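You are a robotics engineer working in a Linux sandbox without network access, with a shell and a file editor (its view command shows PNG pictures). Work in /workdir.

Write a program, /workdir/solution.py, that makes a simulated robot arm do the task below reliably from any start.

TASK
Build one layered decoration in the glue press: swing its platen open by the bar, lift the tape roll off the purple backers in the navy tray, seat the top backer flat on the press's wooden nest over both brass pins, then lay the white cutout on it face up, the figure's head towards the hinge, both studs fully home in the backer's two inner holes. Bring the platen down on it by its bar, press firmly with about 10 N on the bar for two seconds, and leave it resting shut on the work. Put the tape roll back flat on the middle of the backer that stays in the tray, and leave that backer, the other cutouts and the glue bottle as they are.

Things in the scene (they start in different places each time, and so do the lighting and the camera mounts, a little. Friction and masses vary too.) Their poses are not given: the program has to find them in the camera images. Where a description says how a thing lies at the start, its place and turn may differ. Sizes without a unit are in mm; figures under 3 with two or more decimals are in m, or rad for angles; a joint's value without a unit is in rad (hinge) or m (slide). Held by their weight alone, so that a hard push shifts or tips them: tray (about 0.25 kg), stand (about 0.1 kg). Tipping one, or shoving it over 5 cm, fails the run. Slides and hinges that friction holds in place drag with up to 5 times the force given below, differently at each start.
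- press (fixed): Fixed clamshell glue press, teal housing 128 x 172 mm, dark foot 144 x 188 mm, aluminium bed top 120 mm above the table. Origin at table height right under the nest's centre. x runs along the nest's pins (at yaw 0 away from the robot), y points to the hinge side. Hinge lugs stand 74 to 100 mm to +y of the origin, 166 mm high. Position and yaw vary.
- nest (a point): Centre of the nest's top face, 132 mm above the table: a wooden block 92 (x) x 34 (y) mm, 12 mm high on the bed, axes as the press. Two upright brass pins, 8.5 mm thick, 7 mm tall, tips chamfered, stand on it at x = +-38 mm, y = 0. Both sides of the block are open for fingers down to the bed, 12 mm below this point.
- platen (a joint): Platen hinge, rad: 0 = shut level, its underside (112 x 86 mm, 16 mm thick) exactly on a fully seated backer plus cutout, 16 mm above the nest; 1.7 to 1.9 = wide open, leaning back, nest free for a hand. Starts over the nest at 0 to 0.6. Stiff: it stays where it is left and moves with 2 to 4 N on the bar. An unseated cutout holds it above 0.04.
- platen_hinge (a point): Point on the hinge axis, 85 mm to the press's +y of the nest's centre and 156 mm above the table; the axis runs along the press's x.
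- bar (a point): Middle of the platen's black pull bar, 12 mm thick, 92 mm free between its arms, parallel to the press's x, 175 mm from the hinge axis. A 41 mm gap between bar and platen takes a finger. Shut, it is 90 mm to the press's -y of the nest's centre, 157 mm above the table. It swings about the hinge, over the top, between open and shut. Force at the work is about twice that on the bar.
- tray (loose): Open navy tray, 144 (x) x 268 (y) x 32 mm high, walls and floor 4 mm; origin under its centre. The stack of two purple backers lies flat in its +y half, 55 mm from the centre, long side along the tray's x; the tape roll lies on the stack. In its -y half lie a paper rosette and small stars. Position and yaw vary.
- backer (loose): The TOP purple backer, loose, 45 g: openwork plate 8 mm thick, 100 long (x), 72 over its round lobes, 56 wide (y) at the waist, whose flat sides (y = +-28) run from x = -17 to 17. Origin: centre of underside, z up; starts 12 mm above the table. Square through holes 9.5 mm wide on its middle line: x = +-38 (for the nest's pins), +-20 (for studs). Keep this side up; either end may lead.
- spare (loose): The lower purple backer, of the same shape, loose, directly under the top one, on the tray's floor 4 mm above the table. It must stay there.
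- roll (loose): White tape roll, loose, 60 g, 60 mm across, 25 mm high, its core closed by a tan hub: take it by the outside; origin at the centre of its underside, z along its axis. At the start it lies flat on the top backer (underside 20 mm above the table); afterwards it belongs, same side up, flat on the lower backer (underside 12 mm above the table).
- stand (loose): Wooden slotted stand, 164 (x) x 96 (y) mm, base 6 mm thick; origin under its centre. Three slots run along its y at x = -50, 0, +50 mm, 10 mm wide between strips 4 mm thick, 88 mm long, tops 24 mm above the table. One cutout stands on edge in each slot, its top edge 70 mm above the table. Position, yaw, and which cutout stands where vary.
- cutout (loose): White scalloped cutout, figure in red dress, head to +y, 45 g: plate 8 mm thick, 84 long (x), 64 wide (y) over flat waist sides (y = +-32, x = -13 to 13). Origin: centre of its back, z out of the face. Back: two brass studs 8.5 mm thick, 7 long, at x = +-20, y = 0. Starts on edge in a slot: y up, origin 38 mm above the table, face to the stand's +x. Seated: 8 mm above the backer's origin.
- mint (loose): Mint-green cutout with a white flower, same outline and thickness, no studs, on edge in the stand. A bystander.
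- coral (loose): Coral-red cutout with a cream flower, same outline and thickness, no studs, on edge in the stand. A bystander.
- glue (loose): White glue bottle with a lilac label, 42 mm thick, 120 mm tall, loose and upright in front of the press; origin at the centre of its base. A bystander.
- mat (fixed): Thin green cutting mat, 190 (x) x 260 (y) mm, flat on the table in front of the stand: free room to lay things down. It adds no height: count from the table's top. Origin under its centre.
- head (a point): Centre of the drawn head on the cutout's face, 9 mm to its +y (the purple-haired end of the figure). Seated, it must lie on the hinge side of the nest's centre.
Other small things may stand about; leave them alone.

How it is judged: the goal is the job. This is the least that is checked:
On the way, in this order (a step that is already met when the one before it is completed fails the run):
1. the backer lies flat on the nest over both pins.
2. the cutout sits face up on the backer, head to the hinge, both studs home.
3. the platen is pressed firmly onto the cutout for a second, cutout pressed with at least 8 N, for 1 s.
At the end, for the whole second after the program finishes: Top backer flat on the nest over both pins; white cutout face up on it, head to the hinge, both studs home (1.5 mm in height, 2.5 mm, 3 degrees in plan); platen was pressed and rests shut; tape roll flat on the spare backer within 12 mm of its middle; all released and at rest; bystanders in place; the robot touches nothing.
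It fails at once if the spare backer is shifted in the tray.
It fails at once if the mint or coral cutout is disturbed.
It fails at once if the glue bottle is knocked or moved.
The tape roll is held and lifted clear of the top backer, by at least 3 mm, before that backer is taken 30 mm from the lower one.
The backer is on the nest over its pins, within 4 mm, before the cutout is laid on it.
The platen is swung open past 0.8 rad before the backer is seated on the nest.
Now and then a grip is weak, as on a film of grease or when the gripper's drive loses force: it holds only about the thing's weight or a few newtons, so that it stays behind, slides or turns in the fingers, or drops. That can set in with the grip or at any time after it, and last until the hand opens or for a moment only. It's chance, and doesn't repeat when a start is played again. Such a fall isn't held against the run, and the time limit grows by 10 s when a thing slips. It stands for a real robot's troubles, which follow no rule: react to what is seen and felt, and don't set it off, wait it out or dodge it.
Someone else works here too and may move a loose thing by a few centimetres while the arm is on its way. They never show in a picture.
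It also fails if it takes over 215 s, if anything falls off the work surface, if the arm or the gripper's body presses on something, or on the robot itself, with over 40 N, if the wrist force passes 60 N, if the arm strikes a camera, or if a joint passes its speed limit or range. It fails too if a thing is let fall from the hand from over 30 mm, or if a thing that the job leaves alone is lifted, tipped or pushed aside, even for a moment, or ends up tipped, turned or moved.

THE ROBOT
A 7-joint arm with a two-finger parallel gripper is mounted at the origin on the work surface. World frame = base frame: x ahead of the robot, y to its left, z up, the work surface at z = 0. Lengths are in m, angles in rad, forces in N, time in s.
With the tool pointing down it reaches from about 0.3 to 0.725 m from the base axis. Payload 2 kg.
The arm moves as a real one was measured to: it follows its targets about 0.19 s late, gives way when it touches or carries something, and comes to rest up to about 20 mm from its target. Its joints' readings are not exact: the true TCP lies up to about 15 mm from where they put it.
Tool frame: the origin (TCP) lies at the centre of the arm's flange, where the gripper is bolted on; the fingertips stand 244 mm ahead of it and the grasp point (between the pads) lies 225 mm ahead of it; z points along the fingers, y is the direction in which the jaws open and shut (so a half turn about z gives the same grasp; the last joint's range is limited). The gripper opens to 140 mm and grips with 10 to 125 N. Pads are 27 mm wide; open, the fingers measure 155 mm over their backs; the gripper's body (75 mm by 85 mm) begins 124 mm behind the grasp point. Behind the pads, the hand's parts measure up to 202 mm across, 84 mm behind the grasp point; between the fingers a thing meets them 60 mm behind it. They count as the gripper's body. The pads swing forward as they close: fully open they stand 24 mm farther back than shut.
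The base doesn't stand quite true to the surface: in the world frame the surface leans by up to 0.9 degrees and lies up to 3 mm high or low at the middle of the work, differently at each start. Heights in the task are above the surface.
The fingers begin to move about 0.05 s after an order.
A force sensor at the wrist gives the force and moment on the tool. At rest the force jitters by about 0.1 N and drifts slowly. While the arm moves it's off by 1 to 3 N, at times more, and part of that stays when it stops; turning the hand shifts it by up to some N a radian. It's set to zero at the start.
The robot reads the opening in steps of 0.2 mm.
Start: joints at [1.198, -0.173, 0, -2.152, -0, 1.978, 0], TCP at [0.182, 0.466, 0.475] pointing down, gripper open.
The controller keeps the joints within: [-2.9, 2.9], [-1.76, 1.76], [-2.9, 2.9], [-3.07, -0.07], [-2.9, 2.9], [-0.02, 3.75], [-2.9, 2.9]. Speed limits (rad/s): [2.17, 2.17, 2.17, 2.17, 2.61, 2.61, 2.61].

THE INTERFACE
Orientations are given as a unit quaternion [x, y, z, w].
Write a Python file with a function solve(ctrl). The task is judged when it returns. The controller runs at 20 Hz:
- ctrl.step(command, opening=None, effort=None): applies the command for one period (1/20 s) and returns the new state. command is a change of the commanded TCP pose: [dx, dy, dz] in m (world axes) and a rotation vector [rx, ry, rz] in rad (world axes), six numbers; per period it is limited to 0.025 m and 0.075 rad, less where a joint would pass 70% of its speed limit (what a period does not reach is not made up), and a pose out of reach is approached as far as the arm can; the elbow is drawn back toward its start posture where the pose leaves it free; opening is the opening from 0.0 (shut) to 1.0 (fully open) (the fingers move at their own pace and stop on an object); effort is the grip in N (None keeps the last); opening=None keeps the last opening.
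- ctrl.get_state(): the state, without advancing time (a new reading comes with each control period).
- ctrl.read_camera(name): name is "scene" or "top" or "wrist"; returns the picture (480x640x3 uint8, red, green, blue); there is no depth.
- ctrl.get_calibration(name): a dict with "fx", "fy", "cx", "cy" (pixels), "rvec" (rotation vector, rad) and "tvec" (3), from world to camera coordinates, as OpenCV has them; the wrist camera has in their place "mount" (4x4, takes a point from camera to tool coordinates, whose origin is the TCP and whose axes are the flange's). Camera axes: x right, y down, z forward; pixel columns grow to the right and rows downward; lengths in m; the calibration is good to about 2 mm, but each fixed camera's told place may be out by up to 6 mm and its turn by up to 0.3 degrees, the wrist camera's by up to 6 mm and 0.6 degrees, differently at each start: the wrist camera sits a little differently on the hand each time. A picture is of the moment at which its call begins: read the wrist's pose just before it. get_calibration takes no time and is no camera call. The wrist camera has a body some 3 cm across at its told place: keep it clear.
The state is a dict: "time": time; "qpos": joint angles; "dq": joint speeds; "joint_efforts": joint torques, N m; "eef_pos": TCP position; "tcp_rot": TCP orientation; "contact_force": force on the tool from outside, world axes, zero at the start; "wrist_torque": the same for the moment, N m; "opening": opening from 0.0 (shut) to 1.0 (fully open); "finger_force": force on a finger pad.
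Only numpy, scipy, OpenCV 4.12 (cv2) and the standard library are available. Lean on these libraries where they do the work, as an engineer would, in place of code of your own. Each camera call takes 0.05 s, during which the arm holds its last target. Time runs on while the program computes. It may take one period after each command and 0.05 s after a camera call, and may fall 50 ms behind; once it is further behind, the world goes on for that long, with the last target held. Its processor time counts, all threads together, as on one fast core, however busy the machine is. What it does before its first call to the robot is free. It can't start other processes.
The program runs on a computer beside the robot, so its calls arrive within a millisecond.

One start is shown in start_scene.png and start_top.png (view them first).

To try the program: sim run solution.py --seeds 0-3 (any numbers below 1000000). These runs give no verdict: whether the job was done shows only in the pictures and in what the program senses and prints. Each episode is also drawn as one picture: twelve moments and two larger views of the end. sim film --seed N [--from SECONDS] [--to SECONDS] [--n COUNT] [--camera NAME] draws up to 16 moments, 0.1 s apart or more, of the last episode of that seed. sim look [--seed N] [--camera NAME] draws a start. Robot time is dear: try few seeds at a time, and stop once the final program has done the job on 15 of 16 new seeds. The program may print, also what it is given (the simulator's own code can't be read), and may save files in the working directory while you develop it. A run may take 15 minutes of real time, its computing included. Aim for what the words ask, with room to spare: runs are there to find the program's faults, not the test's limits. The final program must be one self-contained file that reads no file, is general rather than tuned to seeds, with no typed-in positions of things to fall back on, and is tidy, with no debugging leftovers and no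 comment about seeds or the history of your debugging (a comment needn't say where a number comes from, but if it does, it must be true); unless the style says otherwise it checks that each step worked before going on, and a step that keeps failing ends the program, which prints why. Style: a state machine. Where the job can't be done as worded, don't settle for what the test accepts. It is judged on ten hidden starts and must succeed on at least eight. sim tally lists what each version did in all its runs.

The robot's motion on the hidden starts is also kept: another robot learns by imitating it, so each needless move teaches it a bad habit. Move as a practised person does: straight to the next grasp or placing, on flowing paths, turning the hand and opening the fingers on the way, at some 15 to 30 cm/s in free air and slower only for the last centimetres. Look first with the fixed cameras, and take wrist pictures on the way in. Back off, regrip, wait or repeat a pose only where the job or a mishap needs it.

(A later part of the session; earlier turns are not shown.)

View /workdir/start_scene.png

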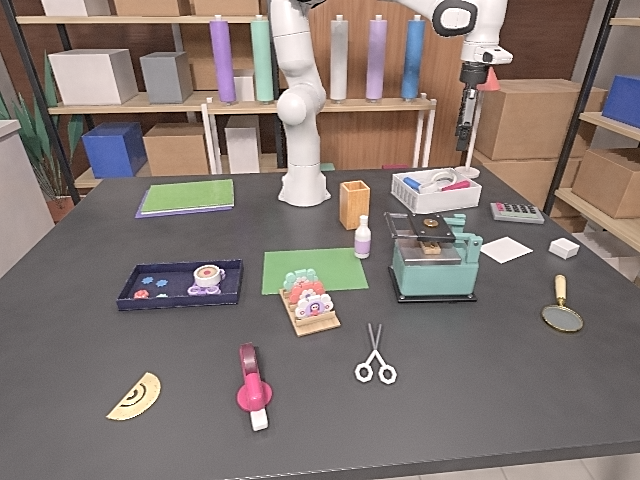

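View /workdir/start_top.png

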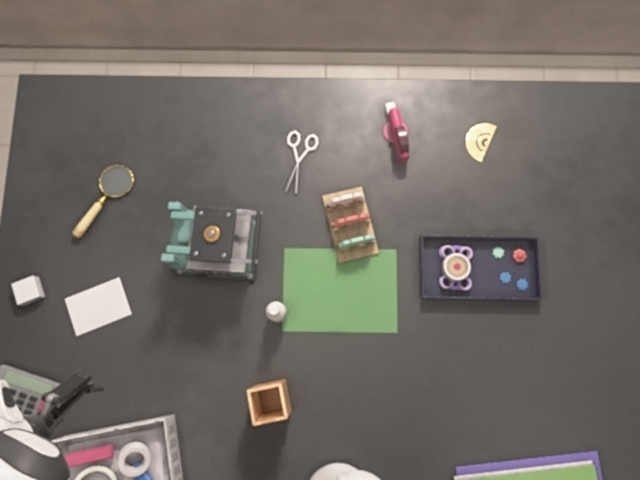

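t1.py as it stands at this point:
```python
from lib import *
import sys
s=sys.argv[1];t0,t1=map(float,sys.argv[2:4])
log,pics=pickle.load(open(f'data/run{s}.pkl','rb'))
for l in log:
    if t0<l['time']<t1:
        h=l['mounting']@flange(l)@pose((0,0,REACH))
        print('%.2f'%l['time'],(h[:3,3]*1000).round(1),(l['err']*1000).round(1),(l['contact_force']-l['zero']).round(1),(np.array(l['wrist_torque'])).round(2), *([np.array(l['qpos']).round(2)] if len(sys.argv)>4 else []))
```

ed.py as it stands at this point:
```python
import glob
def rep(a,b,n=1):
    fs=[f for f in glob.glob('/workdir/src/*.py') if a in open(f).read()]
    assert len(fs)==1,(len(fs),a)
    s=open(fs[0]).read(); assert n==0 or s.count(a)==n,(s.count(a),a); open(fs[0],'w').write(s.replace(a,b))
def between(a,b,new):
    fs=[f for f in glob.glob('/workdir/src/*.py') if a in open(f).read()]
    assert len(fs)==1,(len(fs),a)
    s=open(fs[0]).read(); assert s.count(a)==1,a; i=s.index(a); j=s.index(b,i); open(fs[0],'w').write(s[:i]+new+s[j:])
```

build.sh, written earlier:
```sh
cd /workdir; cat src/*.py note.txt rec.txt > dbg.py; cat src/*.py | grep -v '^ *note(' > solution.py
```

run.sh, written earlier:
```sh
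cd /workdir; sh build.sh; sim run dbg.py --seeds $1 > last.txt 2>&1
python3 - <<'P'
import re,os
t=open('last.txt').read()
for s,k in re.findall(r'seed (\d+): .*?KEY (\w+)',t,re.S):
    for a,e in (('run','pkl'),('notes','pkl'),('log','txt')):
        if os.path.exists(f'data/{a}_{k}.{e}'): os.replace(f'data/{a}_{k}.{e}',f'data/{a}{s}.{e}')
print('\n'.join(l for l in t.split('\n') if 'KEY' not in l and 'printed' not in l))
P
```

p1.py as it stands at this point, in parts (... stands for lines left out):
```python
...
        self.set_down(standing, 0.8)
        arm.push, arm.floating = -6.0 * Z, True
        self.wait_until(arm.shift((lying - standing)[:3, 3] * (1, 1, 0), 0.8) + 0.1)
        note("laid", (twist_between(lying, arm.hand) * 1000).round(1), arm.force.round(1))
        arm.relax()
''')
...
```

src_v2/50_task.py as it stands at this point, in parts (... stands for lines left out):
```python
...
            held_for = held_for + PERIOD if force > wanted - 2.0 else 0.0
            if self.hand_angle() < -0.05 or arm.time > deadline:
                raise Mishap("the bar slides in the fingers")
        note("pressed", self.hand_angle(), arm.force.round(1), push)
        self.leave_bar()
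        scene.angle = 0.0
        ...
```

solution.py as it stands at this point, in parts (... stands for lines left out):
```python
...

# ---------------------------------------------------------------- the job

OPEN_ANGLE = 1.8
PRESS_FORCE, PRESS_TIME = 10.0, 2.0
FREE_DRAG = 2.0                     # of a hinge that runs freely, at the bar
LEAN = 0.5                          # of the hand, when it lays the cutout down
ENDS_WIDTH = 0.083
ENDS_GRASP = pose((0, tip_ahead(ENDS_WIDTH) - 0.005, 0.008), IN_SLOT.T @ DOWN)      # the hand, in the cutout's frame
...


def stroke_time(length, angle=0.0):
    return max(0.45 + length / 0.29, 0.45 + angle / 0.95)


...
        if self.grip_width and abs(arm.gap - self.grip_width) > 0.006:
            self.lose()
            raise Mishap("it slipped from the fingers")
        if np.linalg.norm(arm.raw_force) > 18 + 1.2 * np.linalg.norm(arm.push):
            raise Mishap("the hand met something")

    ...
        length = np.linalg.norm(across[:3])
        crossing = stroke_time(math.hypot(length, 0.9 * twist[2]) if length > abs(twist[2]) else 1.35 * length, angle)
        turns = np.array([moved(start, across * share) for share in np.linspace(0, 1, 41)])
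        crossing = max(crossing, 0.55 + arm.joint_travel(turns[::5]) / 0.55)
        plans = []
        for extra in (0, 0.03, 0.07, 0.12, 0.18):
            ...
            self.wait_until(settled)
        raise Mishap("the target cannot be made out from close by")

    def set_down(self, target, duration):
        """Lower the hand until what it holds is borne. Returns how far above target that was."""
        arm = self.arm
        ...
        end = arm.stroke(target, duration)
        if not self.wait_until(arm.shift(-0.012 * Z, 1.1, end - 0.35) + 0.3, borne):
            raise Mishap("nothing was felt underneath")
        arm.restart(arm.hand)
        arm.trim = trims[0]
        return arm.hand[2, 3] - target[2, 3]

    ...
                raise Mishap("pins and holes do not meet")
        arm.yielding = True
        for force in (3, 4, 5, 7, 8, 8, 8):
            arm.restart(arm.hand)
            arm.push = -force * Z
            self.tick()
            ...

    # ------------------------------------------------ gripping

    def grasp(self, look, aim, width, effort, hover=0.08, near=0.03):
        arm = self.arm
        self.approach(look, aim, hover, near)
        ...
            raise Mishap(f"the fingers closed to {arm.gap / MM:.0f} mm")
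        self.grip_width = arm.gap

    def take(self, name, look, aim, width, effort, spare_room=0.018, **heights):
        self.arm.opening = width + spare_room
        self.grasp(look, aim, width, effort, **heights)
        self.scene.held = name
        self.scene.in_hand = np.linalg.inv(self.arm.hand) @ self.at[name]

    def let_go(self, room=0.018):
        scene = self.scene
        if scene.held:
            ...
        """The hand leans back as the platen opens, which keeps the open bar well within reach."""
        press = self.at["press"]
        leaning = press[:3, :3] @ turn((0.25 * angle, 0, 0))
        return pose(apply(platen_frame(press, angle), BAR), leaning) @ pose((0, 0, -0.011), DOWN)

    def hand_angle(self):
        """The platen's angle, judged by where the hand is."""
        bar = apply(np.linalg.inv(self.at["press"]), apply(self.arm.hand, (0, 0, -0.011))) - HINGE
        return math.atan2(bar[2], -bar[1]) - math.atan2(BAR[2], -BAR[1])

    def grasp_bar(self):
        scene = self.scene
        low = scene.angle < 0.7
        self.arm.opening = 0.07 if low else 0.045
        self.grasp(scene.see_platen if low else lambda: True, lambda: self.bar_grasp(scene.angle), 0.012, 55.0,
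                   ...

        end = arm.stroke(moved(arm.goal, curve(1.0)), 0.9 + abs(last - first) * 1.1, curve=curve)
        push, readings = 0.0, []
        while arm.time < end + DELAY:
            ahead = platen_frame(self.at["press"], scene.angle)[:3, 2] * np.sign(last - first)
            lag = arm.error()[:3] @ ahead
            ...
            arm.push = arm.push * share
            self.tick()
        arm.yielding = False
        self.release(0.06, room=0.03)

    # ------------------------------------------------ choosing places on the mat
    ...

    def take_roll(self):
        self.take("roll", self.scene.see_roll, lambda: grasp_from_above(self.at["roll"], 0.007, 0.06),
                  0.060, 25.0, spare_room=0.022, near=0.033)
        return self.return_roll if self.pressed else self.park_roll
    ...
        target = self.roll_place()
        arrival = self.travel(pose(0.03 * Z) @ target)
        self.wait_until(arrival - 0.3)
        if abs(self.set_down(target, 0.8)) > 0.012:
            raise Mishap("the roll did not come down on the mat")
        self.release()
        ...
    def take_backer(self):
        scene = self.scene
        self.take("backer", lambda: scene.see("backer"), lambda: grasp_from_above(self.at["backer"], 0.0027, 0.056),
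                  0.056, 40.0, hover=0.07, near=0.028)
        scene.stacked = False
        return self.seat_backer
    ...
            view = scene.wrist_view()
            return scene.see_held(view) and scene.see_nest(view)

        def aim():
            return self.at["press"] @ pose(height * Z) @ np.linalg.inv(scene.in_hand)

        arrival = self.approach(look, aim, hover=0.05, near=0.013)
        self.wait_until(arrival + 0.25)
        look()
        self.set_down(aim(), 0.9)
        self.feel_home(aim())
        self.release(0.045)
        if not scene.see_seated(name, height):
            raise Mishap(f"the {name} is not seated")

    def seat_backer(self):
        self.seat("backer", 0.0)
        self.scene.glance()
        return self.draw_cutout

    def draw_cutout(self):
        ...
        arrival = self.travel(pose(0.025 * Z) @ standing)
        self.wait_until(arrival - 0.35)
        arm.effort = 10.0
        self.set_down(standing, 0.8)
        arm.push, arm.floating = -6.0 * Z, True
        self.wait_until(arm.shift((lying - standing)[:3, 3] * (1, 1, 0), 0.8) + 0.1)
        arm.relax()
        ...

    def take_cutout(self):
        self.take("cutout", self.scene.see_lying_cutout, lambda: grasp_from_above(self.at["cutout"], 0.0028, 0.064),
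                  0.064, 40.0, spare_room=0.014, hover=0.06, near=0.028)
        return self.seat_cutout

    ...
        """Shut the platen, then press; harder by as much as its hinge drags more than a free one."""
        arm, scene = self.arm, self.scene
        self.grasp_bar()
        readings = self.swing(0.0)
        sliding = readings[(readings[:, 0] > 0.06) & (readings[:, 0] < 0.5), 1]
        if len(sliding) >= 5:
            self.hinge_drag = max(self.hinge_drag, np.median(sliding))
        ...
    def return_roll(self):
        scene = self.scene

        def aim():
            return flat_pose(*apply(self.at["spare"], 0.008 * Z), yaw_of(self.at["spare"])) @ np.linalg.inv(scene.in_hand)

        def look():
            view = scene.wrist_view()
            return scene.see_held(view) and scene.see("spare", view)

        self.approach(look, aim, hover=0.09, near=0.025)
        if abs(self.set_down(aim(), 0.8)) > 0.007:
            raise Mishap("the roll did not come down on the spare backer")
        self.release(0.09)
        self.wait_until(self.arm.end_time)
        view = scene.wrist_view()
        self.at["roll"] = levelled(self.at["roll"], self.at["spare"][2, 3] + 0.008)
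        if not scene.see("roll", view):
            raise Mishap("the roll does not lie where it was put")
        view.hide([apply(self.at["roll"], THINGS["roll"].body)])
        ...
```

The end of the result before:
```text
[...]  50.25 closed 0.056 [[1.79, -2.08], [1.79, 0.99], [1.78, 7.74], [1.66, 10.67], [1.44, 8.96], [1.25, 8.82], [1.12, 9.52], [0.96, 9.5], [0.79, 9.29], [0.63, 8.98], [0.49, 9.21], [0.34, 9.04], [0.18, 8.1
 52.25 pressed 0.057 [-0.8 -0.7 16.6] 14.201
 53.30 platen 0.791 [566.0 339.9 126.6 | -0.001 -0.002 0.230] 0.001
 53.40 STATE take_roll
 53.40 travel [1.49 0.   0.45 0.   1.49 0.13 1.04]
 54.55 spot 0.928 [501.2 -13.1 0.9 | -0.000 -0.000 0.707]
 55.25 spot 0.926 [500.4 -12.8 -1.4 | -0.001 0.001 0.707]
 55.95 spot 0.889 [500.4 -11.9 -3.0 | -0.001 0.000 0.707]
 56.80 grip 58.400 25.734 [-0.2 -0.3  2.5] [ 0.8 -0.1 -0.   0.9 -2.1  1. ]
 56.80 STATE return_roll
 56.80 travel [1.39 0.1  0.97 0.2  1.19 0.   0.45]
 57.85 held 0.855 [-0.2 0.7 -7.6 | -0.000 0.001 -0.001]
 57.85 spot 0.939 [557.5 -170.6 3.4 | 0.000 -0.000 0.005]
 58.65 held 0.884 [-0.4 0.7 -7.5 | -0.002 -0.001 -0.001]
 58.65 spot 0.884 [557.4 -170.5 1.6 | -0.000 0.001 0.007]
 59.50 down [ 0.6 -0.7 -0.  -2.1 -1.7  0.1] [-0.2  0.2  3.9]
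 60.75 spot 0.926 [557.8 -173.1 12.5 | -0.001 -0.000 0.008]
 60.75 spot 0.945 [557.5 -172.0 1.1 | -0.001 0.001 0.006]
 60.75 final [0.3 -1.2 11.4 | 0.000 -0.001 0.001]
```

```bash
cd /workdir; tail -32 data/log2.txt | grep -v ' fit '| cut -c1-200; python3 t1.py 2 13.5 17.2 | cut -c1-150; for s in 3 4; do grep -E 'grip|down|home|enter|laid|lay place|seated|pressed|closed|final|opened|lying' data/log$s.txt | cut -c1-160; echo; done; sim tally | tail -12
```

View /workdir/pics/film_22_2.png

```text
  2.87 platen 0.789 [500.4 218.3 128.7 | -0.001 -0.006 -0.196] 0.015
  3.52 platen 0.735 [500.0 219.3 128.5 | -0.000 -0.007 -0.194] 0.018
  4.57 grip 8.900 55.007 [ 0.4 -0.1  0.1] [ 0.  -0.5 -0.5  0.9 -0.2 -3. ]
  7.52 opened 1.793 [-0.2  4.9 10.3  9.8  8.1  9.1  8.4  7.5  7.9  5.9  5.8  5.5]
  8.57 nest 0.853 [496.7 217.4 128.9 | 0.002 0.001 -0.204]
  8.67 STATE take_roll
  8.67 travel [2.51 0.   0.45 0.   2.51 0.27 2.51]
 10.87 spot 0.845 [596.0 -222.0 19.4 | 0.000 0.000 -0.360]
 10.87 spot 0.892 [592.7 -223.9 8.0 | 0.000 0.002 -0.342]
 11.62 spot 0.926 [596.7 -221.0 17.6 | -0.001 0.000 -0.342]
 11.62 spot 0.935 [593.0 -221.8 8.1 | -0.001 0.001 -0.342]
 12.32 spot 0.901 [597.0 -220.4 16.9 | -0.001 -0.000 -0.342]
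 12.32 spot 0.913 [593.2 -221.2 8.3 | -0.001 0.001 -0.341]
 13.17 grip 58.400 25.259 [-0.6  0.4  1.3] [ 0.3  0.1 -0.4  0.4 -1.  -0.1]
 13.17 STATE park_roll
 13.17 roll place [392.6 48.7 7.6 | -3.141 -0.001 -1.041] 0.041
 13.17 travel [1.82 0.08 0.99 0.2  1.62 0.07 0.74]
 15.72 STATE park_roll
 15.72 roll place [392.6 48.7 7.6 | -3.139 -0.004 -1.044] 0.041
 15.72 travel [0.55 0.03 0.55 0.   0.55 0.   0.45]
 17.02 STATE park_roll
 17.02 roll place [392.6 48.7 7.6 | -3.137 -0.005 -1.046] 0.041
 17.02 travel [0.55 0.03 0.55 0.   0.55 0.   0.45]
 18.32 STATE park_roll
 18.32 roll place [392.6 48.7 7.6 | -3.136 -0.006 -1.046] 0.041
 18.32 travel [0.55 0.03 0.55 0.   0.55 0.   0.45]
13.52 [ 596.2 -219.    33.4] [ 0.8 -1.3  1.9 -2.2 -1.4  1.6] [-0.2 -0.  -2.2] [-0.07  0.16 -0.  ]
13.57 [ 595.9 -218.    39.5] [ 0.5 -1.5  1.6 -2.2 -1.1  3.3] [ 0.1 -0.2 -2.3] [-0.12  0.09 -0.01]
13.62 [ 595.2 -216.    46.8] [-0.3 -1.6  1.  -1.7 -0.2  4.9] [ 1.1 -1.4 -1.1] [-0.17  0.03  0.  ]
13.67 [ 593.3 -212.5   54.5] [-1.  -1.7  0.3 -1.2  0.4  6.2] [ 1.2 -1.4 -1.1] [-0.19 -0.01 -0.  ]
13.72 [ 589.9 -207.1   62.4] [-1.4 -2.  -0.5 -1.7  0.5  7.5] [ 0.8 -1.4 -1.2] [-0.18 -0.03 -0.  ]
13.77 [ 584.8 -200.    70. ] [-1.5 -2.3 -1.1 -2.7  0.1  8.9] [ 1.  -0.9 -1.4] [-0.16 -0.    0.01]
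13.82 [ 578.4 -191.5   77.6] [-1.6 -2.3 -1.6 -3.2 -0.2  9.5] [ 0.3 -1.2 -0.9] [-0.1   0.13  0.  ]
13.87 [ 571.3 -181.9   84.7] [-2.2 -1.6 -1.8 -1.7  1.1  9.4] [ 0.6 -1.1 -1.4] [-0.17 -0.03 -0.01]
13.92 [ 563.  -171.    91.3] [-2.6 -1.2 -1.5 -0.2  1.   8.7] [ 0.9 -0.5  0.1] [-0.13  0.06 -0.  ]
13.97 [ 553.7 -158.7   96.8] [-2.6 -1.3 -1.  -0.2 -0.   7.7] [-0.1  0.1  0.5] [-0.08  0.08 -0.01]
14.02 [ 543.7 -145.3  101.1] [-2.2 -2.  -0.5 -1.7 -2.1  6.6] [-0.4 -0.8 -0.2] [-0.    0.1   0.01]
14.07 [ 533.4 -131.8  104.2] [-1.5 -2.9 -0.1 -3.2 -4.3  5.8] [0.5 0.1 0.2] [ 0.03  0.13 -0.  ]
14.12 [ 523.4 -118.9  106.3] [-1.  -3.2 -0.  -3.2 -5.4  5. ] [ 0.6  0.7 -0.4] [ 0.04  0.13 -0.  ]
14.17 [ 513.5 -106.3  107.6] [-0.7 -3.1 -0.3 -2.4 -5.5  4.5] [1.1 0.2 0.4] [0.02 0.13 0.  ]
14.22 [503.7 -93.9 108.2] [-0.5 -3.  -0.7 -2.  -5.4  4.2] [-0.7  0.2 -1.2] [-0.02  0.12  0.  ]
14.27 [493.7 -81.2 108.6] [-0.1 -3.1 -1.  -2.6 -5.7  3.9] [-0.7  1.  -1.1] [ 0.01  0.12 -0.  ]
14.32 [483.6 -68.5 108.6] [ 0.4 -3.1 -1.1 -2.5 -6.4  3.1] [ 0.5  0.9 -0.7] [ 0.02  0.14 -0.  ]
14.37 [473.7 -56.1 108. ] [ 0.7 -2.9 -0.6 -1.2 -6.6  2.1] [ 0.5 -0.2 -0.1] [0.04 0.14 0.  ]
14.42 [464.1 -44.  106.3] [ 0.8 -2.4  0.3  1.4 -6.1  1.1] [ 0.2  0.1 -0.2] [0.04 0.12 0.  ]
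14.47 [454.6 -31.9 103.1] [ 0.7 -1.8  1.1  4.3 -5.1 -0.1] [-0.6 -0.2  0.5] [-0.06  0.13  0.01]
14.52 [445.1 -18.6  98.1] [ 0.6 -2.5  1.5  2.4 -3.9  0.3] [-0.7  0.5 -0.5] [ 0.05  0.12 -0.01]
14.57 [435.5  -5.2  91.7] [ 0.6 -3.4  1.5 -1.6 -3.6 -0.5] [-1.2  1.7  0.4] [ 0.15  0.13 -0.01]
14.62 [426.    7.   84.6] [ 1.  -3.5  1.  -3.4 -4.4 -2.5] [-1.2  1.9 -0.2] [ 0.23  0.19 -0.01]
14.67 [417.2  16.9  77. ] [ 1.4 -2.3  0.7 -1.4 -5.2 -5.2] [-0.8  2.4  0.3] [ 0.2   0.24 -0.  ]
14.72 [409.7  25.1  69.2] [ 1.5 -0.8  0.6  1.5 -4.9 -6.7] [-0.3  2.1 -2.3] [ 0.22  0.16 -0.  ]
14.77 [403.3  32.2  61.5] [ 1.6  0.3  0.3  2.7 -4.1 -7. ] [-0.8  0.5 -0.7] [ 0.2   0.24 -0.01]
14.82 [398.3  38.   54.7] [ 1.8  0.8 -0.6  2.  -3.2 -7.3] [-1.1 -0.2 -1.2] [ 0.24  0.27 -0.  ]
14.87 [394.7  42.3  48.6] [ 2.   1.1 -1.5  1.3 -2.8 -7.9] [-0.3 -0.1 -1.2] [ 0.23  0.26 -0.02]
14.92 [392.5  45.   43.5] [ 1.9  1.4 -2.1  1.4 -2.6 -7.9] [-1.1 -0.3 -1. ] [ 0.17  0.23 -0.  ]
14.97 [391.5  46.6  39.2] [ 1.7  1.3 -2.1  1.  -2.1 -6. ] [-0.5 -0.5 -0.3] [ 0.14  0.19 -0.01]
15.02 [391.3  47.6  35.4] [ 1.4  1.  -1.6  0.3 -1.5 -3.2] [-0.3 -0.8 -0.3] [ 0.15  0.14 -0.01]
15.07 [391.4  47.8  31.8] [ 1.2  0.9 -0.9 -0.1 -1.1 -0.9] [ 0.  -1.1 -0. ] [ 0.02  0.11 -0.02]
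15.12 [391.6  47.8  28.3] [ 1.   0.9 -0.5  0.1 -1.2 -0.3] [-0.2 -0.9 -0.2] [ 0.08  0.1  -0.  ]
15.17 [391.7  47.8  24.9] [ 1.   0.9 -0.2  0.6 -1.6 -0.2] [-0.1 -0.6 -0.6] [ 0.1   0.12 -0.01]
15.22 [391.8  47.8  21.7] [ 0.8  0.8 -0.1  0.7 -1.7  0.5] [ 0.6 -0.6 -0.7] [ 0.1   0.12 -0.  ]
15.27 [392.1  48.   18.6] [ 0.6  0.7 -0.1  0.7 -1.3  1.4] [ 0.2 -1.2 -0.6] [ 0.07  0.11 -0.  ]
15.32 [392.3  48.1  15.5] [ 0.4  0.6 -0.2  0.6 -0.9  2.1] [ 0.2 -0.9 -0.1] [ 0.07  0.1  -0.01]
15.37 [392.3  48.1  12.8] [ 0.3  0.6 -0.4  0.9 -0.8  2.1] [ 0.5 -0.6 -0.4] [ 0.07  0.1  -0.  ]
15.42 [392.6  48.2  10.9] [ 0.   0.5 -1.   1.2 -0.1  1.8] [-9.1 -1.2 26.3] [-0.1   3.63 -0.02]
15.47 [393.6  48.2  11.1] [-1.  -0.  -0.2  0.5  3.1 -0.1] [-0.6 -1.1  5.3] [-0.01  0.58 -0.01]
15.52 [393.8  48.2  11.1] [-1.2 -0.  -0.2  1.   3.7  0.1] [-0.6 -1.2  4.5] [-0.08  0.53 -0.01]
15.57 [393.8  48.2  11.1] [-1.2  0.  -0.2  1.   3.7  0.7] [-0.3 -0.7  3.9] [-0.03  0.41 -0.01]
15.62 [393.8  48.2  11.1] [-1.2  0.  -0.2  0.8  3.7  1. ] [-0.2 -0.9  3.4] [-0.03  0.35 -0.01]
15.67 [393.8  48.2  11.1] [-1.2  0.  -0.2  0.5  3.7  1.2] [ 0.1 -1.   2.9] [-0.06  0.32 -0.01]
15.72 [393.9  48.2  11.1] [-1.2  0.  -0.2  0.3  3.7  1.3] [-0.  -1.4  2.4] [-0.09  0.3  -0.  ]
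15.77 [393.9  48.2  11.1] [-1.3  0.  -0.3  0.   3.8  1.4] [-0.  -1.   2.1] [-0.08  0.29 -0.01]
15.82 [393.8  48.2  11.1] [-1.2  0.  -0.2 -0.1  3.6  1.4] [ 0.8 -1.   1.4] [-0.04  0.   -0.01]
15.87 [393.2  48.1  11.5] [-0.6  0.  -0.2 -0.   1.9  1.3] [ 0.5 -0.6 -0.6] [ 0.08  0.09 -0.01]
15.92 [391.9  48.1  12.8] [ 0.7  0.1 -0.1  0.4 -1.6  0.9] [ 0.2 -0.3 -1. ] [ 0.07  0.14 -0.01]
15.97 [391.1  48.   15.3] [ 1.5  0.3  0.2  0.9 -3.5  0.5] [ 0.5 -1.4 -1. ] [ 0.08  0.18 -0.01]
16.02 [391.3  48.   18.7] [ 1.3  0.3  0.6  1.  -2.7  0.2] [ 0.6 -1.6 -0.3] [0.09 0.12 0.  ]
16.07 [391.8  48.   22.5] [ 0.8  0.4  0.7  0.8 -0.8 -0. ] [-0.   0.2 -0.4] [ 0.08  0.09 -0.01]
16.12 [392.   48.   26.4] [ 0.6  0.4  0.8  0.7 -0.  -0.3] [-0.5 -0.   0.1] [ 0.07  0.12 -0.01]
16.17 [392.2  48.2  29.8] [ 0.4  0.4  1.3  0.6 -0.3 -0.7] [-0.2 -0.3  0.4] [ 0.06  0.13 -0.  ]
16.22 [392.4  48.5  32. ] [ 0.2  0.2  1.9  0.3 -0.6 -1.2] [ 0.1 -0.5  1.2] [0.08 0.11 0.  ]
16.27 [392.7  48.8  32.5] [-0.1 -0.1  2.2 -0.1 -0.6 -1.8] [ 1.1 -0.3  0.5] [ 0.09 -0.07  0.02]
16.32 [392.3  49.   31.7] [ 0.3 -0.3  1.8 -0.2 -2.  -2.3] [0.  0.  0.5] [0.1  0.13 0.  ]
16.37 [392.3  49.1  30.1] [ 0.3 -0.4  0.9 -0.5 -2.9 -1.6] [-0.  -0.4  0.3] [ 0.06  0.14 -0.01]
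16.42 [392.4  49.2  27.9] [ 0.2 -0.5 -0.  -0.8 -2.9 -0.1] [ 0.4 -0.2  0.2] [ 0.07  0.11 -0.01]
16.47 [392.7  49.2  25.3] [-0.1 -0.5 -0.6 -0.7 -2.   0.7] [ 0.3 -0.6  0.1] [ 0.07  0.09 -0.01]
16.52 [392.7  49.1  22.3] [-0.1 -0.4 -0.7 -0.1 -1.3  0.5] [ 0.2 -0.5  0.1] [0.08 0.08 0.  ]
16.57 [392.3  49.   19.1] [ 0.3 -0.3 -0.6  0.2 -1.5  0.4] [-0.1 -0.2  0.1] [ 0.07  0.11 -0.01]
16.62 [391.8  48.9  15.9] [ 0.8 -0.2 -0.6  0.4 -2.4  0.5] [-0.6  0.3 -0.7] [ 0.09  0.13 -0.01]
16.67 [391.5  48.8  13.1] [ 1.1 -0.1 -0.7  0.3 -3.   0.8] [-0.2 -0.  -1.1] [0.09 0.15 0.  ]
16.72 [391.6  48.7  10.9] [ 1.   0.  -1.   0.4 -2.6  1. ] [-10.7   1.2  40.3] [0.88 3.58 0.03]
16.77 [392.8  48.7  11.1] [-1.2 -0.  -0.2  0.1  3.3 -0.2] [-0.9 -0.4  2.7] [ 0.05  0.39 -0.01]
16.82 [393.2  48.6  11.1] [-1.6  0.1 -0.2  0.5  4.5 -0.1] [-1.  -0.4  3.5] [ 0.08  0.46 -0.01]
16.87 [393.2  48.6  11.1] [-1.6  0.  -0.2  0.4  4.5  0.3] [-0.9 -1.   3.2] [-0.13  0.4   0.01]
16.92 [393.2  48.6  11.2] [-1.6  0.1 -0.3  0.2  4.5  0.5] [-0.7 -0.6  3.1] [-0.02  0.39 -0.  ]
16.97 [393.2  48.6  11.2] [-1.6  0.1 -0.3 -0.1  4.5  0.7] [-0.7 -0.8  2.7] [-0.05  0.36 -0.  ]
17.02 [393.2  48.6  11.2] [-1.6  0.  -0.3 -0.3  4.5  0.9] [-0.6 -0.8  2.4] [-0.14  0.33  0.  ]
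17.07 [393.1  48.6  11.1] [-1.5  0.1 -0.2 -0.4  4.2  1. ] [ 0.3 -0.5  1.8] [-0.06 -0.02  0.01]
17.12 [393.   48.7  11.2] [-1.4  0.  -0.3 -0.6  3.7  1. ] [ 0.9 -0.1  1.7] [ 0.02 -0.15  0.01]
17.17 [391.8  48.6  11.6] [-0.2  0.1 -0.3 -0.3  0.5  0.8] [-0.7 -0.3 -1.1] [ 0.08  0.1  -0.  ]
  4.96 grip 8.900 55.129 [-2.7 -0.6  3.6] [ 0.2 -0.2 -0.   0.2  0.2  1.3]
  7.71 opened 1.798 [-3.3  5.4 11.3 10.1 10.2 10.6 10.1  9.1  9.4  9.2  8.1]
 13.71 grip 58.400 25.737 [-0.   0.4  2.5] [ 0.6  0.7  0.1  1.8 -2.7  2.8]
 16.11 down [ 1.2 -0.4 -5.  -1.1 -3.4 -1.7] [-0.7 -0.6  3.2]
 19.96 grip 53.600 40.022 [ 0.1 -0.   1.2] [ 0.7  0.1  0.2 -1.8 -1.2  2.8]
 24.16 down [ 0.3  0.3 -0.1  1.5 -1.7  0.2] [-0.8 -0.1  3.4]
 24.51 home [ 0.3  0.4 -0.3  2.6 -0.9  0.1] [-2.  -0.9 11.4]
 25.26 seated 0.889 [-0.7 -0.3 0.6 | 0.016 -0.007 -0.010]
 29.41 grip 82.100 21.231 [-0.3 -0.3  1.9] [ 1.5 -0.2  0.2 -1.5 -2.3 -0.3]
 29.41 lay place [395.9 -25.1 -5.0 | 0.000 0.000 0.300] 0.038
 32.83 down [ 1.5  0.6  0.7 -3.2 -3.2  2.2] [-0.9  0.5  4.6]
 33.73 laid [ 0.7  0.3 17.3 -3.3 -2.2  2.3] [ 0.6 -0.7  4.1]
 37.52 lying 0.881 [389.8 -14.2 2.1 | 0.007 0.001 0.283]
 38.42 lying 0.878 [390.7 -12.2 4.0 | -0.000 0.001 0.291]
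 39.08 lying 0.842 [390.7 -11.4 3.4 | -0.000 -0.000 0.292]
 39.88 grip 61.600 40.382 [-0.3 -0.5  0.7] [ 1.1 -0.1  0.1  0.  -2.6  0.1]
 43.42 down [ 0.5 -0.  -0.1 -0.4 -3.   0. ] [-0.3  0.   3.2]
 43.77 home [ 0.6 -0.1 -0.3 -1.  -3.8  0.2] [-0.2  0.3  8.7]
 44.52 seated 0.857 [-0.9 -1.0 0.6 | 0.006 -0.011 0.000]
 47.17 grip 8.700 55.657 [-2.2 -1.1  3.3] [-0.3  3.6  1.8 10.1 -0.9 -2.9]
 50.17 closed 0.028 [[1.82, -1.73], [1.81, 0.89], [1.8, 7.62], [1.68, 10.55], [1.48, 9.7], [1.29, 9.49], [1.15, 10.08], [0.99, 9.26], [0.81, 8.52], [0.66, 7.53]
 52.58 pressed 0.027 [-0.5 -1.2 16.6] 15.879
 57.17 grip 58.400 25.845 [-0.7  0.2  4.3] [ 0.8  0.1 -0.   1.1 -2.5  1.2]
 59.73 down [ 0.1 -0.2 -0.2 -0.5 -0.1 -1.7] [-0.4  0.4  4.1]
 60.98 final [0.6 -0.8 11.5 | 0.000 -0.001 -0.004]

  4.59 grip 8.900 55.031 [-0.5 -0.4  1.9] [ 0.1  0.5 -0.3  2.  -0.1  2.6]
  7.09 opened 1.808 [-1.4  3.9 10.7 11.8 10.1 11.3 10.7 10.4 11.1  8.7]
 12.94 grip 58.400 25.537 [-0.6  0.2  0.9] [ 0.4  1.  -0.2  2.1 -1.7  2.3]
 14.89 down [ 0.2  0.1 -1.6  0.5 -0.4  0.5] [-1.1 -0.7  4.5]
 18.64 grip 53.100 40.045 [-0.3 -0.4  1.3] [ 0.6 -0.5  0.3 -0.5 -2.  -1.4]
 22.59 down [-0.1 -0.   2.   0.7 -1.5 -0.3] [-0.5 -0.6  3.2]
 22.94 home [-0.   0.   1.6  1.8 -0.8 -0.1] [-1.1 -1.5  9.8]
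 23.69 seated 0.816 [-0.4 0.1 -0.2 | 0.012 -0.002 -0.004]
 27.19 grip 82.100 21.234 [0.2 0.4 0.3] [ 0.4  0.9 -0.3 -1.9 -1.4  2.2]
 27.19 lay place [390.7 -42.3 -1.6 | 0.000 0.000 0.000] 0.020
 30.70 down [ 1.7 -0.3 -3.1 -2.  -2.5 -0.4] [-0.2  0.6  2.7]
 31.60 laid [-0.3  1.3  2.2  1.1  3.2 -5.6] [ 0.4 -0.1  2.3]
 35.20 lying 0.894 [388.3 -41.3 4.6 | -0.001 0.002 -0.025]
 36.05 lying 0.857 [389.4 -39.2 5.7 | -0.018 0.007 -0.021]
 36.70 lying 0.832 [389.4 -38.7 5.1 | -0.015 0.005 -0.021]
 37.50 grip 61.300 40.359 [0.  0.2 0.3] [ 1.1 -0.   0.2 -0.3 -2.8 -0.5]
 41.05 down [-0.3 -0.2  1.2  0.4 -0.4 -0.8] [-0.3 -0.   3.1]
 41.40 home [-0.2 -0.2  0.9  0.1 -0.8 -1.5] [-0.1 -0.2  8.3]
 42.15 seated 0.837 [0.2 -0.4 -0.5 | -0.009 -0.012 -0.004]
 44.85 grip 8.400 55.587 [-3.8 -2.4  2.7] [ 0.3  2.2  1.4  3.8 -5.1  0. ]
 47.85 closed 0.083 [[1.82, -3.65], [1.82, 1.21], [1.8, 7.51], [1.69, 10.71], [1.49, 9.59], [1.3, 8.86], [1.16, 9.47], [1.01, 9.29], [0.83, 9.26], [0.66, 9.03],
 49.85 pressed 0.083 [-0.9 -0.9 16.8] 15.479
 54.30 grip 58.400 25.634 [-0.8 -0.2  2.9] [ 0.8  0.2 -0.   1.7 -2.2  1.3]
 56.85 down [ 0.9 -0.3  0.4 -0.4 -2.8 -0.7] [-0.4 -0.3  3.5]
 58.10 final [0.9 -2.0 11.0 | 0.000 -0.001 -0.001]

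version 1, grab.py: 2 runs, on seeds 0-1; peak wrist force 0 N, highest fall 0 mm, largest shift of a thing to be left alone 0 mm
version 2, grab.py: 10 runs, on seeds 2-11; peak wrist force 0 N, highest fall 0 mm, largest shift of a thing to be left alone 0 mm
version 3, e1.py: 1 runs, on seeds 0; peak wrist force 1 N, highest fall 0 mm, largest shift of a thing to be left alone 0 mm
version 4, e2.py: 1 runs, on seeds 0; peak wrist force 17 N, highest fall 2 mm, largest shift of a thing to be left alone 2 mm
version 5, dbg.py: 2 runs, on seeds 0-1; peak wrist force 20 N, highest fall 0 mm, largest shift of a thing to be left alone 522 mm
version 6, dbg.py: 2 runs, on seeds 0-1; peak wrist force 15 N, highest fall 8 mm, largest shift of a thing to be left alone 0 mm
version 7, dbg.py: 4 runs, on seeds 1-4; peak wrist force 23 N, highest fall 4 mm, largest shift of a thing to be left alone 0 mm
The program as it stands hasn't run.
```

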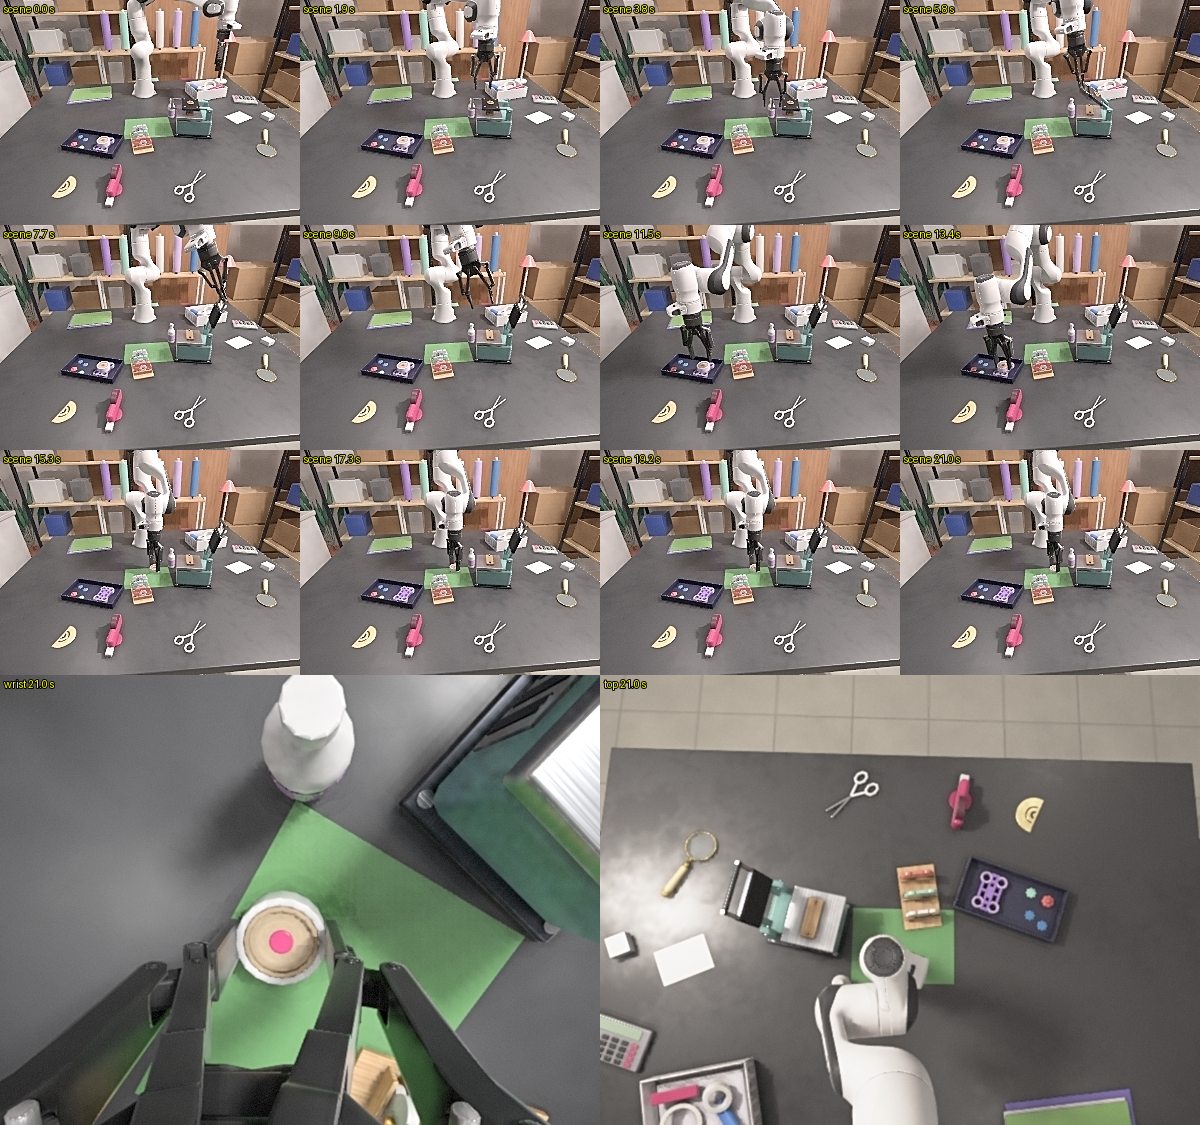

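```bash
cd /workdir && python3 - <<'E'
from ed import *
rep('if np.linalg.norm(arm.raw_force) > 18 + 1.2','if np.linalg.norm(list(arm.recent_forces)[-2:], axis=1).min() > 18 + 1.2')
between('    def set_down(self','        arm.restart(arm.hand)\n        arm.trim','''    def set_down(self, target, doubt=0.003):
        """Lower the hand, slowly within doubt of target, until what it holds is borne. Returns the height left."""
        arm = self.arm
        arm.zero_force()
        trims = deque([arm.trim], maxlen=4)

        def borne():
            trims.append(arm.trim)
            return arm.force[2] > 2.5

        near = arm.stroke(pose(doubt * Z) @ target, 0.75)
        creep = 0.014 + 2 * doubt
        if not self.wait_until(arm.shift(-creep * Z, 0.55 + creep / 0.02, near - 0.4) + 0.3, borne):
            raise Mishap("nothing was felt underneath")
''')
rep('self.set_down(target, 0.8)','self.set_down(target, doubt=0.006)')
rep('self.set_down(aim(), 0.9)','self.set_down(aim(), doubt=0.005)')
rep('self.set_down(aim(), 0.8)','self.set_down(aim())')
rep('self.set_down(standing, 0.8)','self.set_down(standing, doubt=0.005)')
between('        arm.push, arm.floating = -6.0','        note("laid"','''        arm.floating, end = True, arm.shift((lying - standing)[:3, 3] * (1, 1, 0), 0.9)
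        while arm.time < end + 0.1:
            share_left = (arm.hand[2, 3] - lying[2, 3]) / (standing[2, 3] - lying[2, 3])
            arm.push = -np.clip(3 + 8 * share_left, 3, 2 - arm.push[2]) * Z
            self.tick()
''')
rep('LEAN = 0.5 ','LEAN = 0.4 ')
rep('angle / 0.95','angle / 1.1')
rep('arm.joint_travel(turns[::5]) / 0.55','arm.joint_travel(turns[::5]) / 0.6')
rep('OPEN_ANGLE = 1.8\n','OPEN_ANGLE = 1.8\nBAR_DEPTH = 0.020                   # in the fingers: the bar rolls along the pads as the platen swings\n')
rep('pose((0, 0, -0.011), DOWN)','pose(-BAR_DEPTH * Z, DOWN)')
rep('apply(self.arm.hand, (0, 0, -0.011))','apply(self.arm.hand, -BAR_DEPTH * Z)')
between('        low = scene.angle < 0.7','    def swing','''
        def aim():
            return self.bar_grasp(scene.angle)

        if scene.angle < 0.7:
            self.arm.opening = 0.07
            self.approach(scene.see_platen, aim, hover=0.085, near=0.04)
            self.arm.opening = 0.042
            self.close_in(scene.see_platen, aim)
        else:
            self.arm.opening = 0.042
            self.wait_until(self.travel(backed_off(aim(), 0.045)) - 0.4)
            self.close_in(lambda: False, aim)
        self.grip(0.012, 40.0)

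''')
between('    def grasp(self, look','    def let_go','''    def close_in(self, look, aim):
        """Bring the open fingers the last centimetres to aim(), with a last look on the way."""
        arm = self.arm
        arm.zero_force()
        end = arm.stroke(aim(), 0.55 + distance(arm.goal, aim()) / 0.15)

        def touching():
            return arm.force[2] > 4.5

        def there():
            return touching() or arm.time >= end and np.linalg.norm(arm.error()[:3]) < 0.0012

        if not self.wait_until(end - 0.25, touching) and look():
            settled, size = self.correct(aim())
            if size > 0.006:
                raise Mishap("it has been moved")
            end = settled if size > 0.001 else end
        if not there():
            self.wait_until(end + 1.0, there)
        if distance(arm.hand, aim()) > 0.004:
            raise Mishap("the fingers did not get into place")
        if touching():
            arm.restart(backed_off(arm.hand, 0.0005))

    def grip(self, width, effort):
        arm = self.arm
        arm.zero_force()
        arm.effort, arm.yielding = effort, True
        while arm.opening > width - 0.006:
            arm.opening -= 0.01 if arm.opening > width + 0.02 else 0.005
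            self.tick()
        arm.opening = 0.0
        self.wait_until(arm.time + 0.2)
        arm.yielding = False
        note("grip", round(arm.gap * 1000, 1), arm.state["finger_force"], arm.force.round(1), (arm.error() * 1000).round(1))
        if abs(arm.gap - width) > 0.0045:
            arm.opening = width + 0.02
            raise Mishap(f"the fingers closed to {arm.gap / MM:.0f} mm")
        self.grip_width = arm.gap

    def take(self, name, look, aim, width, effort, room=0.018, hover=0.07, near=0.028):
        self.arm.opening = width + room
        self.approach(look, aim, hover, near)
        self.close_in(look, aim)
        self.grip(width, effort)
        self.scene.held = name
        self.scene.in_hand = np.linalg.inv(self.arm.hand) @ self.at[name]

''')
rep('spare_room=','room=',0)
rep('0.060, 25.0, room=0.022, near=0.033','0.060, 25.0, room=0.022, hover=0.08, near=0.033')
rep('0.056, 40.0, hover=0.07, near=0.028)','0.056, 40.0)')
rep('hover=0.06, near=0.028)','hover=0.06)')
rep('self.release(0.06, room=0.03)','self.release(0.07, room=0.022)')
rep('readings = self.swing(0.0)','readings = self.swing(0.06)')
rep('(readings[:, 0] > 0.06) & (readings[:, 0] < 0.5)','(readings[:, 0] > 0.15) & (readings[:, 0] < 0.55)')
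rep('while arm.time < end + DELAY:','while arm.time < end - 0.1:')
between('        arm.restart(arm.hand)\n        push, held_for','        note("pressed"','''        push, since, still, deadline = arm.push @ down, arm.time, arm.hand, arm.time + 6.0
        while arm.time < since + PRESS_TIME:
            force = -arm.force @ down
            push = min(push + min(0.2 * (wanted - force), 0.8), 36.0)
            arm.restart(arm.hand)
            arm.push = push * down
            self.tick()
            if force < wanted - 1.5 or distance(arm.hand, still) > 0.003:
                since, still = arm.time, arm.hand
            if self.hand_angle() < -0.1 or arm.time > deadline:
                raise Mishap("the bar slides in the fingers")
''')
E
cat > hook_touch.txt <<'E'
def _touch(self):
    scene,arm=self.scene,self.arm
    arm.opening=0.0535
    look=lambda: scene.see_nest(scene.wrist_view())
    aim=lambda: grasp_from_above(self.at['press'],-0.012,0.0535)
    self.approach(look,aim,0.06,0.02); self.wait_until(arm.time+.4); look(); self.set_down(aim(),0.006); self.wait_until(arm.time+.3); look(); note('TOUCH bed',arm.gap,twist_between(aim(),arm.hand)*1000)
    return self.take_roll
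def _touch2(self):
    scene,arm=self.scene,self.arm
    arm.opening=0.074
    look=lambda: scene.see('backer')
    aim=lambda: grasp_from_above(self.at['backer'],0.008,0.047)
    self.approach(look,aim,0.06,0.02); self.wait_until(arm.time+.4); look(); arm.opening=0.047; self.wait_until(arm.time+.4); self.set_down(aim(),0.006); self.wait_until(arm.time+.3); look(); note('TOUCH backer',arm.gap,twist_between(aim(),arm.hand)*1000)
    self.wait_until(arm.shift(.04*Z,.6))
    return _tb.__get__(self)
_op=Job.open_platen;_tb=Job.take_backer
def open_platen(self): _op(self); return _touch.__get__(self)
Job.open_platen=open_platen; Job.take_backer=_touch2
E
sed -i 's#cat src/\*.py note.txt rec.txt#cat src/*.py $HOOK note.txt rec.txt#' build.sh; HOOK=hook_touch.txt sh run.sh 2,5;  for s in 2 5; do grep -E 'TOUCH|grip|down|home|enter|laid|lay place|seated|pressed|closed|final|opened|lying|held' data/log$s.txt | cut -c1-160; echo; done
```

```text
seed 2: ran (67.58 s, 0.48 s of it while the program computed)
  peaks (forces smoothed over 0.04 s; joint_speed as a share of its limit): {'wrist_N': 16.21, 'joint_speed': 0.53}
    Done in 66.0 s.
seed 5: ran (66.03 s, 0.28 s of it while the program computed)
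  peaks (forces smoothed over 0.04 s; joint_speed as a share of its limit): {'wrist_N': 17.13, 'joint_speed': 0.5}
    Done in 64.5 s.
seed 2 drawn, picture: /workdir/pics/film_24_2.png
seed 5 drawn, picture: /workdir/pics/film_24_5.png
2 run

  4.60 grip 10.000 41.186 [ 0.5 -0.1 -0. ] [-0.3  0.3  0.7 -1.1 -0.4  2.6]
  7.40 opened 1.788 [0.1 5.2 9.4 7.8 7.5 8.  7.2 6.9 7.4 6.  5.3 4.6]
 11.50 down [ 0.4  0.3  3.4  0.6 -1.2  0.2] [-2.  -1.1  4.4]
 11.90 TOUCH bed 0.054 [ 0.52   0.026  3.719  1.727 -0.251 -3.259]
 15.80 grip 58.400 25.393 [0.  0.  1.9] [-0.7 -0.2 -0.1 -1.9  2.5 -1.5]
 18.70 down [ 0.9 -0.2 -4.6 -0.8 -2.7 -0.2] [ 0.2 -1.2  2.7]
 23.25 down [-0.5 -0.   0.4 -0.8  0.2  0.2] [-1.   1.   2.6]
 23.65 TOUCH backer 0.047 [-0.493 -0.177  0.377 -1.884 -1.046 -0.728]
 26.35 grip 53.400 39.995 [-0.3 -0.2  2.6] [-0.9  0.5 -0.5  2.3  1.7 -0.5]
 28.30 held 0.884 [-0.7 0.4 -4.0 | -0.001 -0.002 -0.000]
 28.90 held 0.868 [-0.3 0.3 -4.7 | -0.001 -0.001 -0.002]
 29.25 held 0.884 [-0.0 0.1 -5.4 | -0.000 -0.006 0.002]
 30.15 down [-0.5  0.1  1.9  0.1  0.9 -0.2] [-1.7 -0.2  4.3]
 30.50 home [-0.7  0.1  1.7 -0.6  0.9 -0.2] [-1.6 -0.4  9.6]
 31.25 seated 0.841 [-0.8 -0.2 2.1 | 0.008 -0.006 -0.004]
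 35.25 grip 82.100 21.239 [-0.1 -0.1  1.6] [-1.1 -0.  -0.  -0.2  3.1  1.2]
 35.25 lay place [402.2 -83.7 -4.6 | 0.000 0.000 0.000] 0.031
 38.71 down [ 0.7  0.1  2.2  0.3 -0.5 -0.3] [-0.9  1.2  2.8]
 39.71 laid [-1.6  1.7 15.6  4.3  2.8 -2.3] [-0.1 -0.3  5.7]
 42.98 lying 0.882 [398.0 -70.6 4.3 | -0.017 0.003 -0.006]
 43.92 lying 0.847 [399.5 -69.3 5.5 | -0.011 0.010 -0.011]
 44.52 lying 0.852 [399.5 -69.0 5.0 | -0.001 0.008 -0.007]
 45.33 grip 61.300 40.438 [-0.5  0.   1.4] [-1.2  0.4 -0.3  0.9  2.8  0.1]
 46.62 held 0.839 [-0.4 0.3 -3.4 | 0.002 -0.003 -0.002]
 47.23 held 0.798 [-0.2 0.3 -3.9 | 0.004 -0.004 0.001]
 47.58 held 0.845 [-0.1 0.2 -4.3 | 0.004 -0.001 -0.000]
 48.38 down [-0.2  0.1  2.9  1.   0.7 -0.6] [-1.1 -0.   4.3]
 48.73 home [-0.4  0.1  2.7  0.6  0.8 -0.6] [-0.6 -0.1  8.4]
 49.48 seated 0.868 [-0.3 -0.2 3.0 | 0.010 -0.003 -0.001]
 51.88 grip 10.000 40.924 [-1.   0.4  2.4] [ -1.5  -4.4  -2.8 -11.4   6.    3.2]
 54.62 closed 0.087 [[1.81, -0.07], [1.81, 1.99], [1.76, 5.16], [1.63, 5.86], [1.46, 5.28], [1.3, 4.79], [1.15, 5.12], [1.0, 5.46], [0.82, 4.28], [0.67, 5.2], [
 57.23 pressed 0.017 [-3.5 -1.3 13.4] 8.964
 61.77 grip 58.400 25.494 [-0.3  0.1  2.3] [-1.2  0.8  0.1  0.4  2.7  0.9]
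 63.12 held 0.870 [-1.1 0.3 -8.0 | -0.003 0.002 0.001]
 63.92 held 0.928 [-1.1 0.4 -8.0 | -0.003 0.002 0.001]
 64.83 down [ 0.3  0.1 -0.4  1.  -1.2 -0.7] [-0.6  0.   3.6]
 66.08 final [0.1 -0.4 11.6 | 0.000 -0.001 -0.003]

  5.16 grip 10.500 40.547 [-2.3 -1.1  3.2] [-0.1 -0.   0.1 -2.2  0.1 -1.6]
  7.36 opened 1.790 [-2.   3.9  9.4  8.2  7.9  8.2  7.9  7.1  8.3]
 11.61 down [ 0.2  0.6  2.9  0.9 -0.7  1.7] [-1.1 -0.7  3. ]
 12.01 TOUCH bed 0.054 [ 0.655  0.455  2.823  0.208 -1.462  3.138]
 16.01 grip 58.400 25.508 [-0.7  0.5  3.8] [-0.7  0.3 -0.3 -0.5  2.9 -1. ]
 18.21 down [ 0.3 -0.1 -2.8  0.5 -0.7 -1.7] [-1.7 -0.7  3.1]
 22.26 down [ 0.1 -0.3 -0.5 -0.7 -0.1  0. ] [-0.7  1.   3.7]
 22.66 TOUCH backer 0.047 [ 0.051 -0.693  0.327 -1.541 -1.313 -7.612]
 25.36 grip 53.400 40.058 [-0.1  0.   1.6] [-0.9  1.  -0.6  1.7  2.7 -0.5]
 27.46 held 0.835 [-0.6 0.6 -4.8 | 0.001 -0.002 0.006]
 28.06 held 0.816 [-0.1 0.5 -6.0 | 0.001 -0.006 0.001]
 28.41 held 0.846 [0.0 0.4 -6.6 | 0.001 -0.008 0.002]
 29.41 down [-0.6 -0.2  0.7  0.3 -0.3  0.2] [-1.2 -0.5  3.4]
 29.76 home [-0.7 -0.2  0.4  1.4  0.8  0. ] [-2.7 -1.6 11.5]
 30.51 seated 0.916 [-0.4 -0.4 0.3 | 0.008 -0.016 -0.006]
 34.06 grip 82.100 21.343 [0.2 0.2 1.3] [-1.2  0.3 -0.4 -0.7  2.1 -2.1]
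 34.06 lay place [393.9 -20.2 -2.8 | 0.000 0.000 0.000] 0.014
 37.46 down [-0.   1.1 -1.7 -1.3 -1.8  0.7] [-1.1  0.1  3.2]
 38.46 laid [-1.5  1.5  6.6 -1.5  1.8 -2.9] [-1.1  0.1  4.9]
 41.61 lying 0.894 [392.7 -15.5 2.9 | -0.000 0.003 -0.009]
 42.46 lying 0.864 [393.8 -13.7 3.6 | -0.002 0.002 -0.009]
 43.06 lying 0.874 [393.9 -13.2 2.6 | 0.012 -0.001 -0.008]
 43.86 grip 61.300 40.381 [-0.3  0.   1.2] [-1.3  0.5 -0.3  1.1  3.1  0.2]
 45.51 held 0.799 [-0.6 0.5 -3.1 | -0.000 0.004 0.001]
 46.11 held 0.829 [-0.5 0.5 -3.6 | 0.001 0.004 0.000]
 46.46 held 0.829 [-0.5 0.5 -3.4 | 0.001 0.003 0.000]
 47.46 down [-0.3 -0.4  2.1 -0.6 -2.9 -0.8] [-0.5  0.6  2.9]
 47.81 home [-0.3 -0.4  1.9 -2.6 -3.9  0.2] [-1.   0.3  9. ]
 48.56 seated 0.868 [-0.1 -0.9 1.5 | -0.002 -0.005 -0.002]
 51.06 grip 9.800 40.834 [-2.  -0.5  2.4] [ -0.4  -3.5  -2.3 -10.5   2.8   3. ]
 53.81 closed 0.084 [[1.81, -1.1], [1.8, 0.95], [1.78, 6.03], [1.66, 7.54], [1.46, 6.92], [1.28, 6.54], [1.14, 6.47], [0.98, 6.67], [0.81, 5.95], [0.65, 5.94], 
 56.46 pressed 0.017 [-1.8 -0.4 13.5] 10.476
 60.71 grip 58.400 25.684 [-0.8 -0.2  2.3] [-0.9  0.2 -0.  -0.6  2.6 -1.3]
 61.61 held 0.929 [-0.5 0.7 -8.1 | -0.002 0.001 -0.001]
 62.46 held 0.871 [-0.5 0.7 -8.0 | -0.003 0.001 -0.001]
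 63.31 down [ 0.1 -0.2  0.3 -0.2 -0.7 -0.2] [-1.   0.5  5.4]
 64.56 final [0.2 -0.8 11.6 | -0.000 -0.000 -0.000]
```

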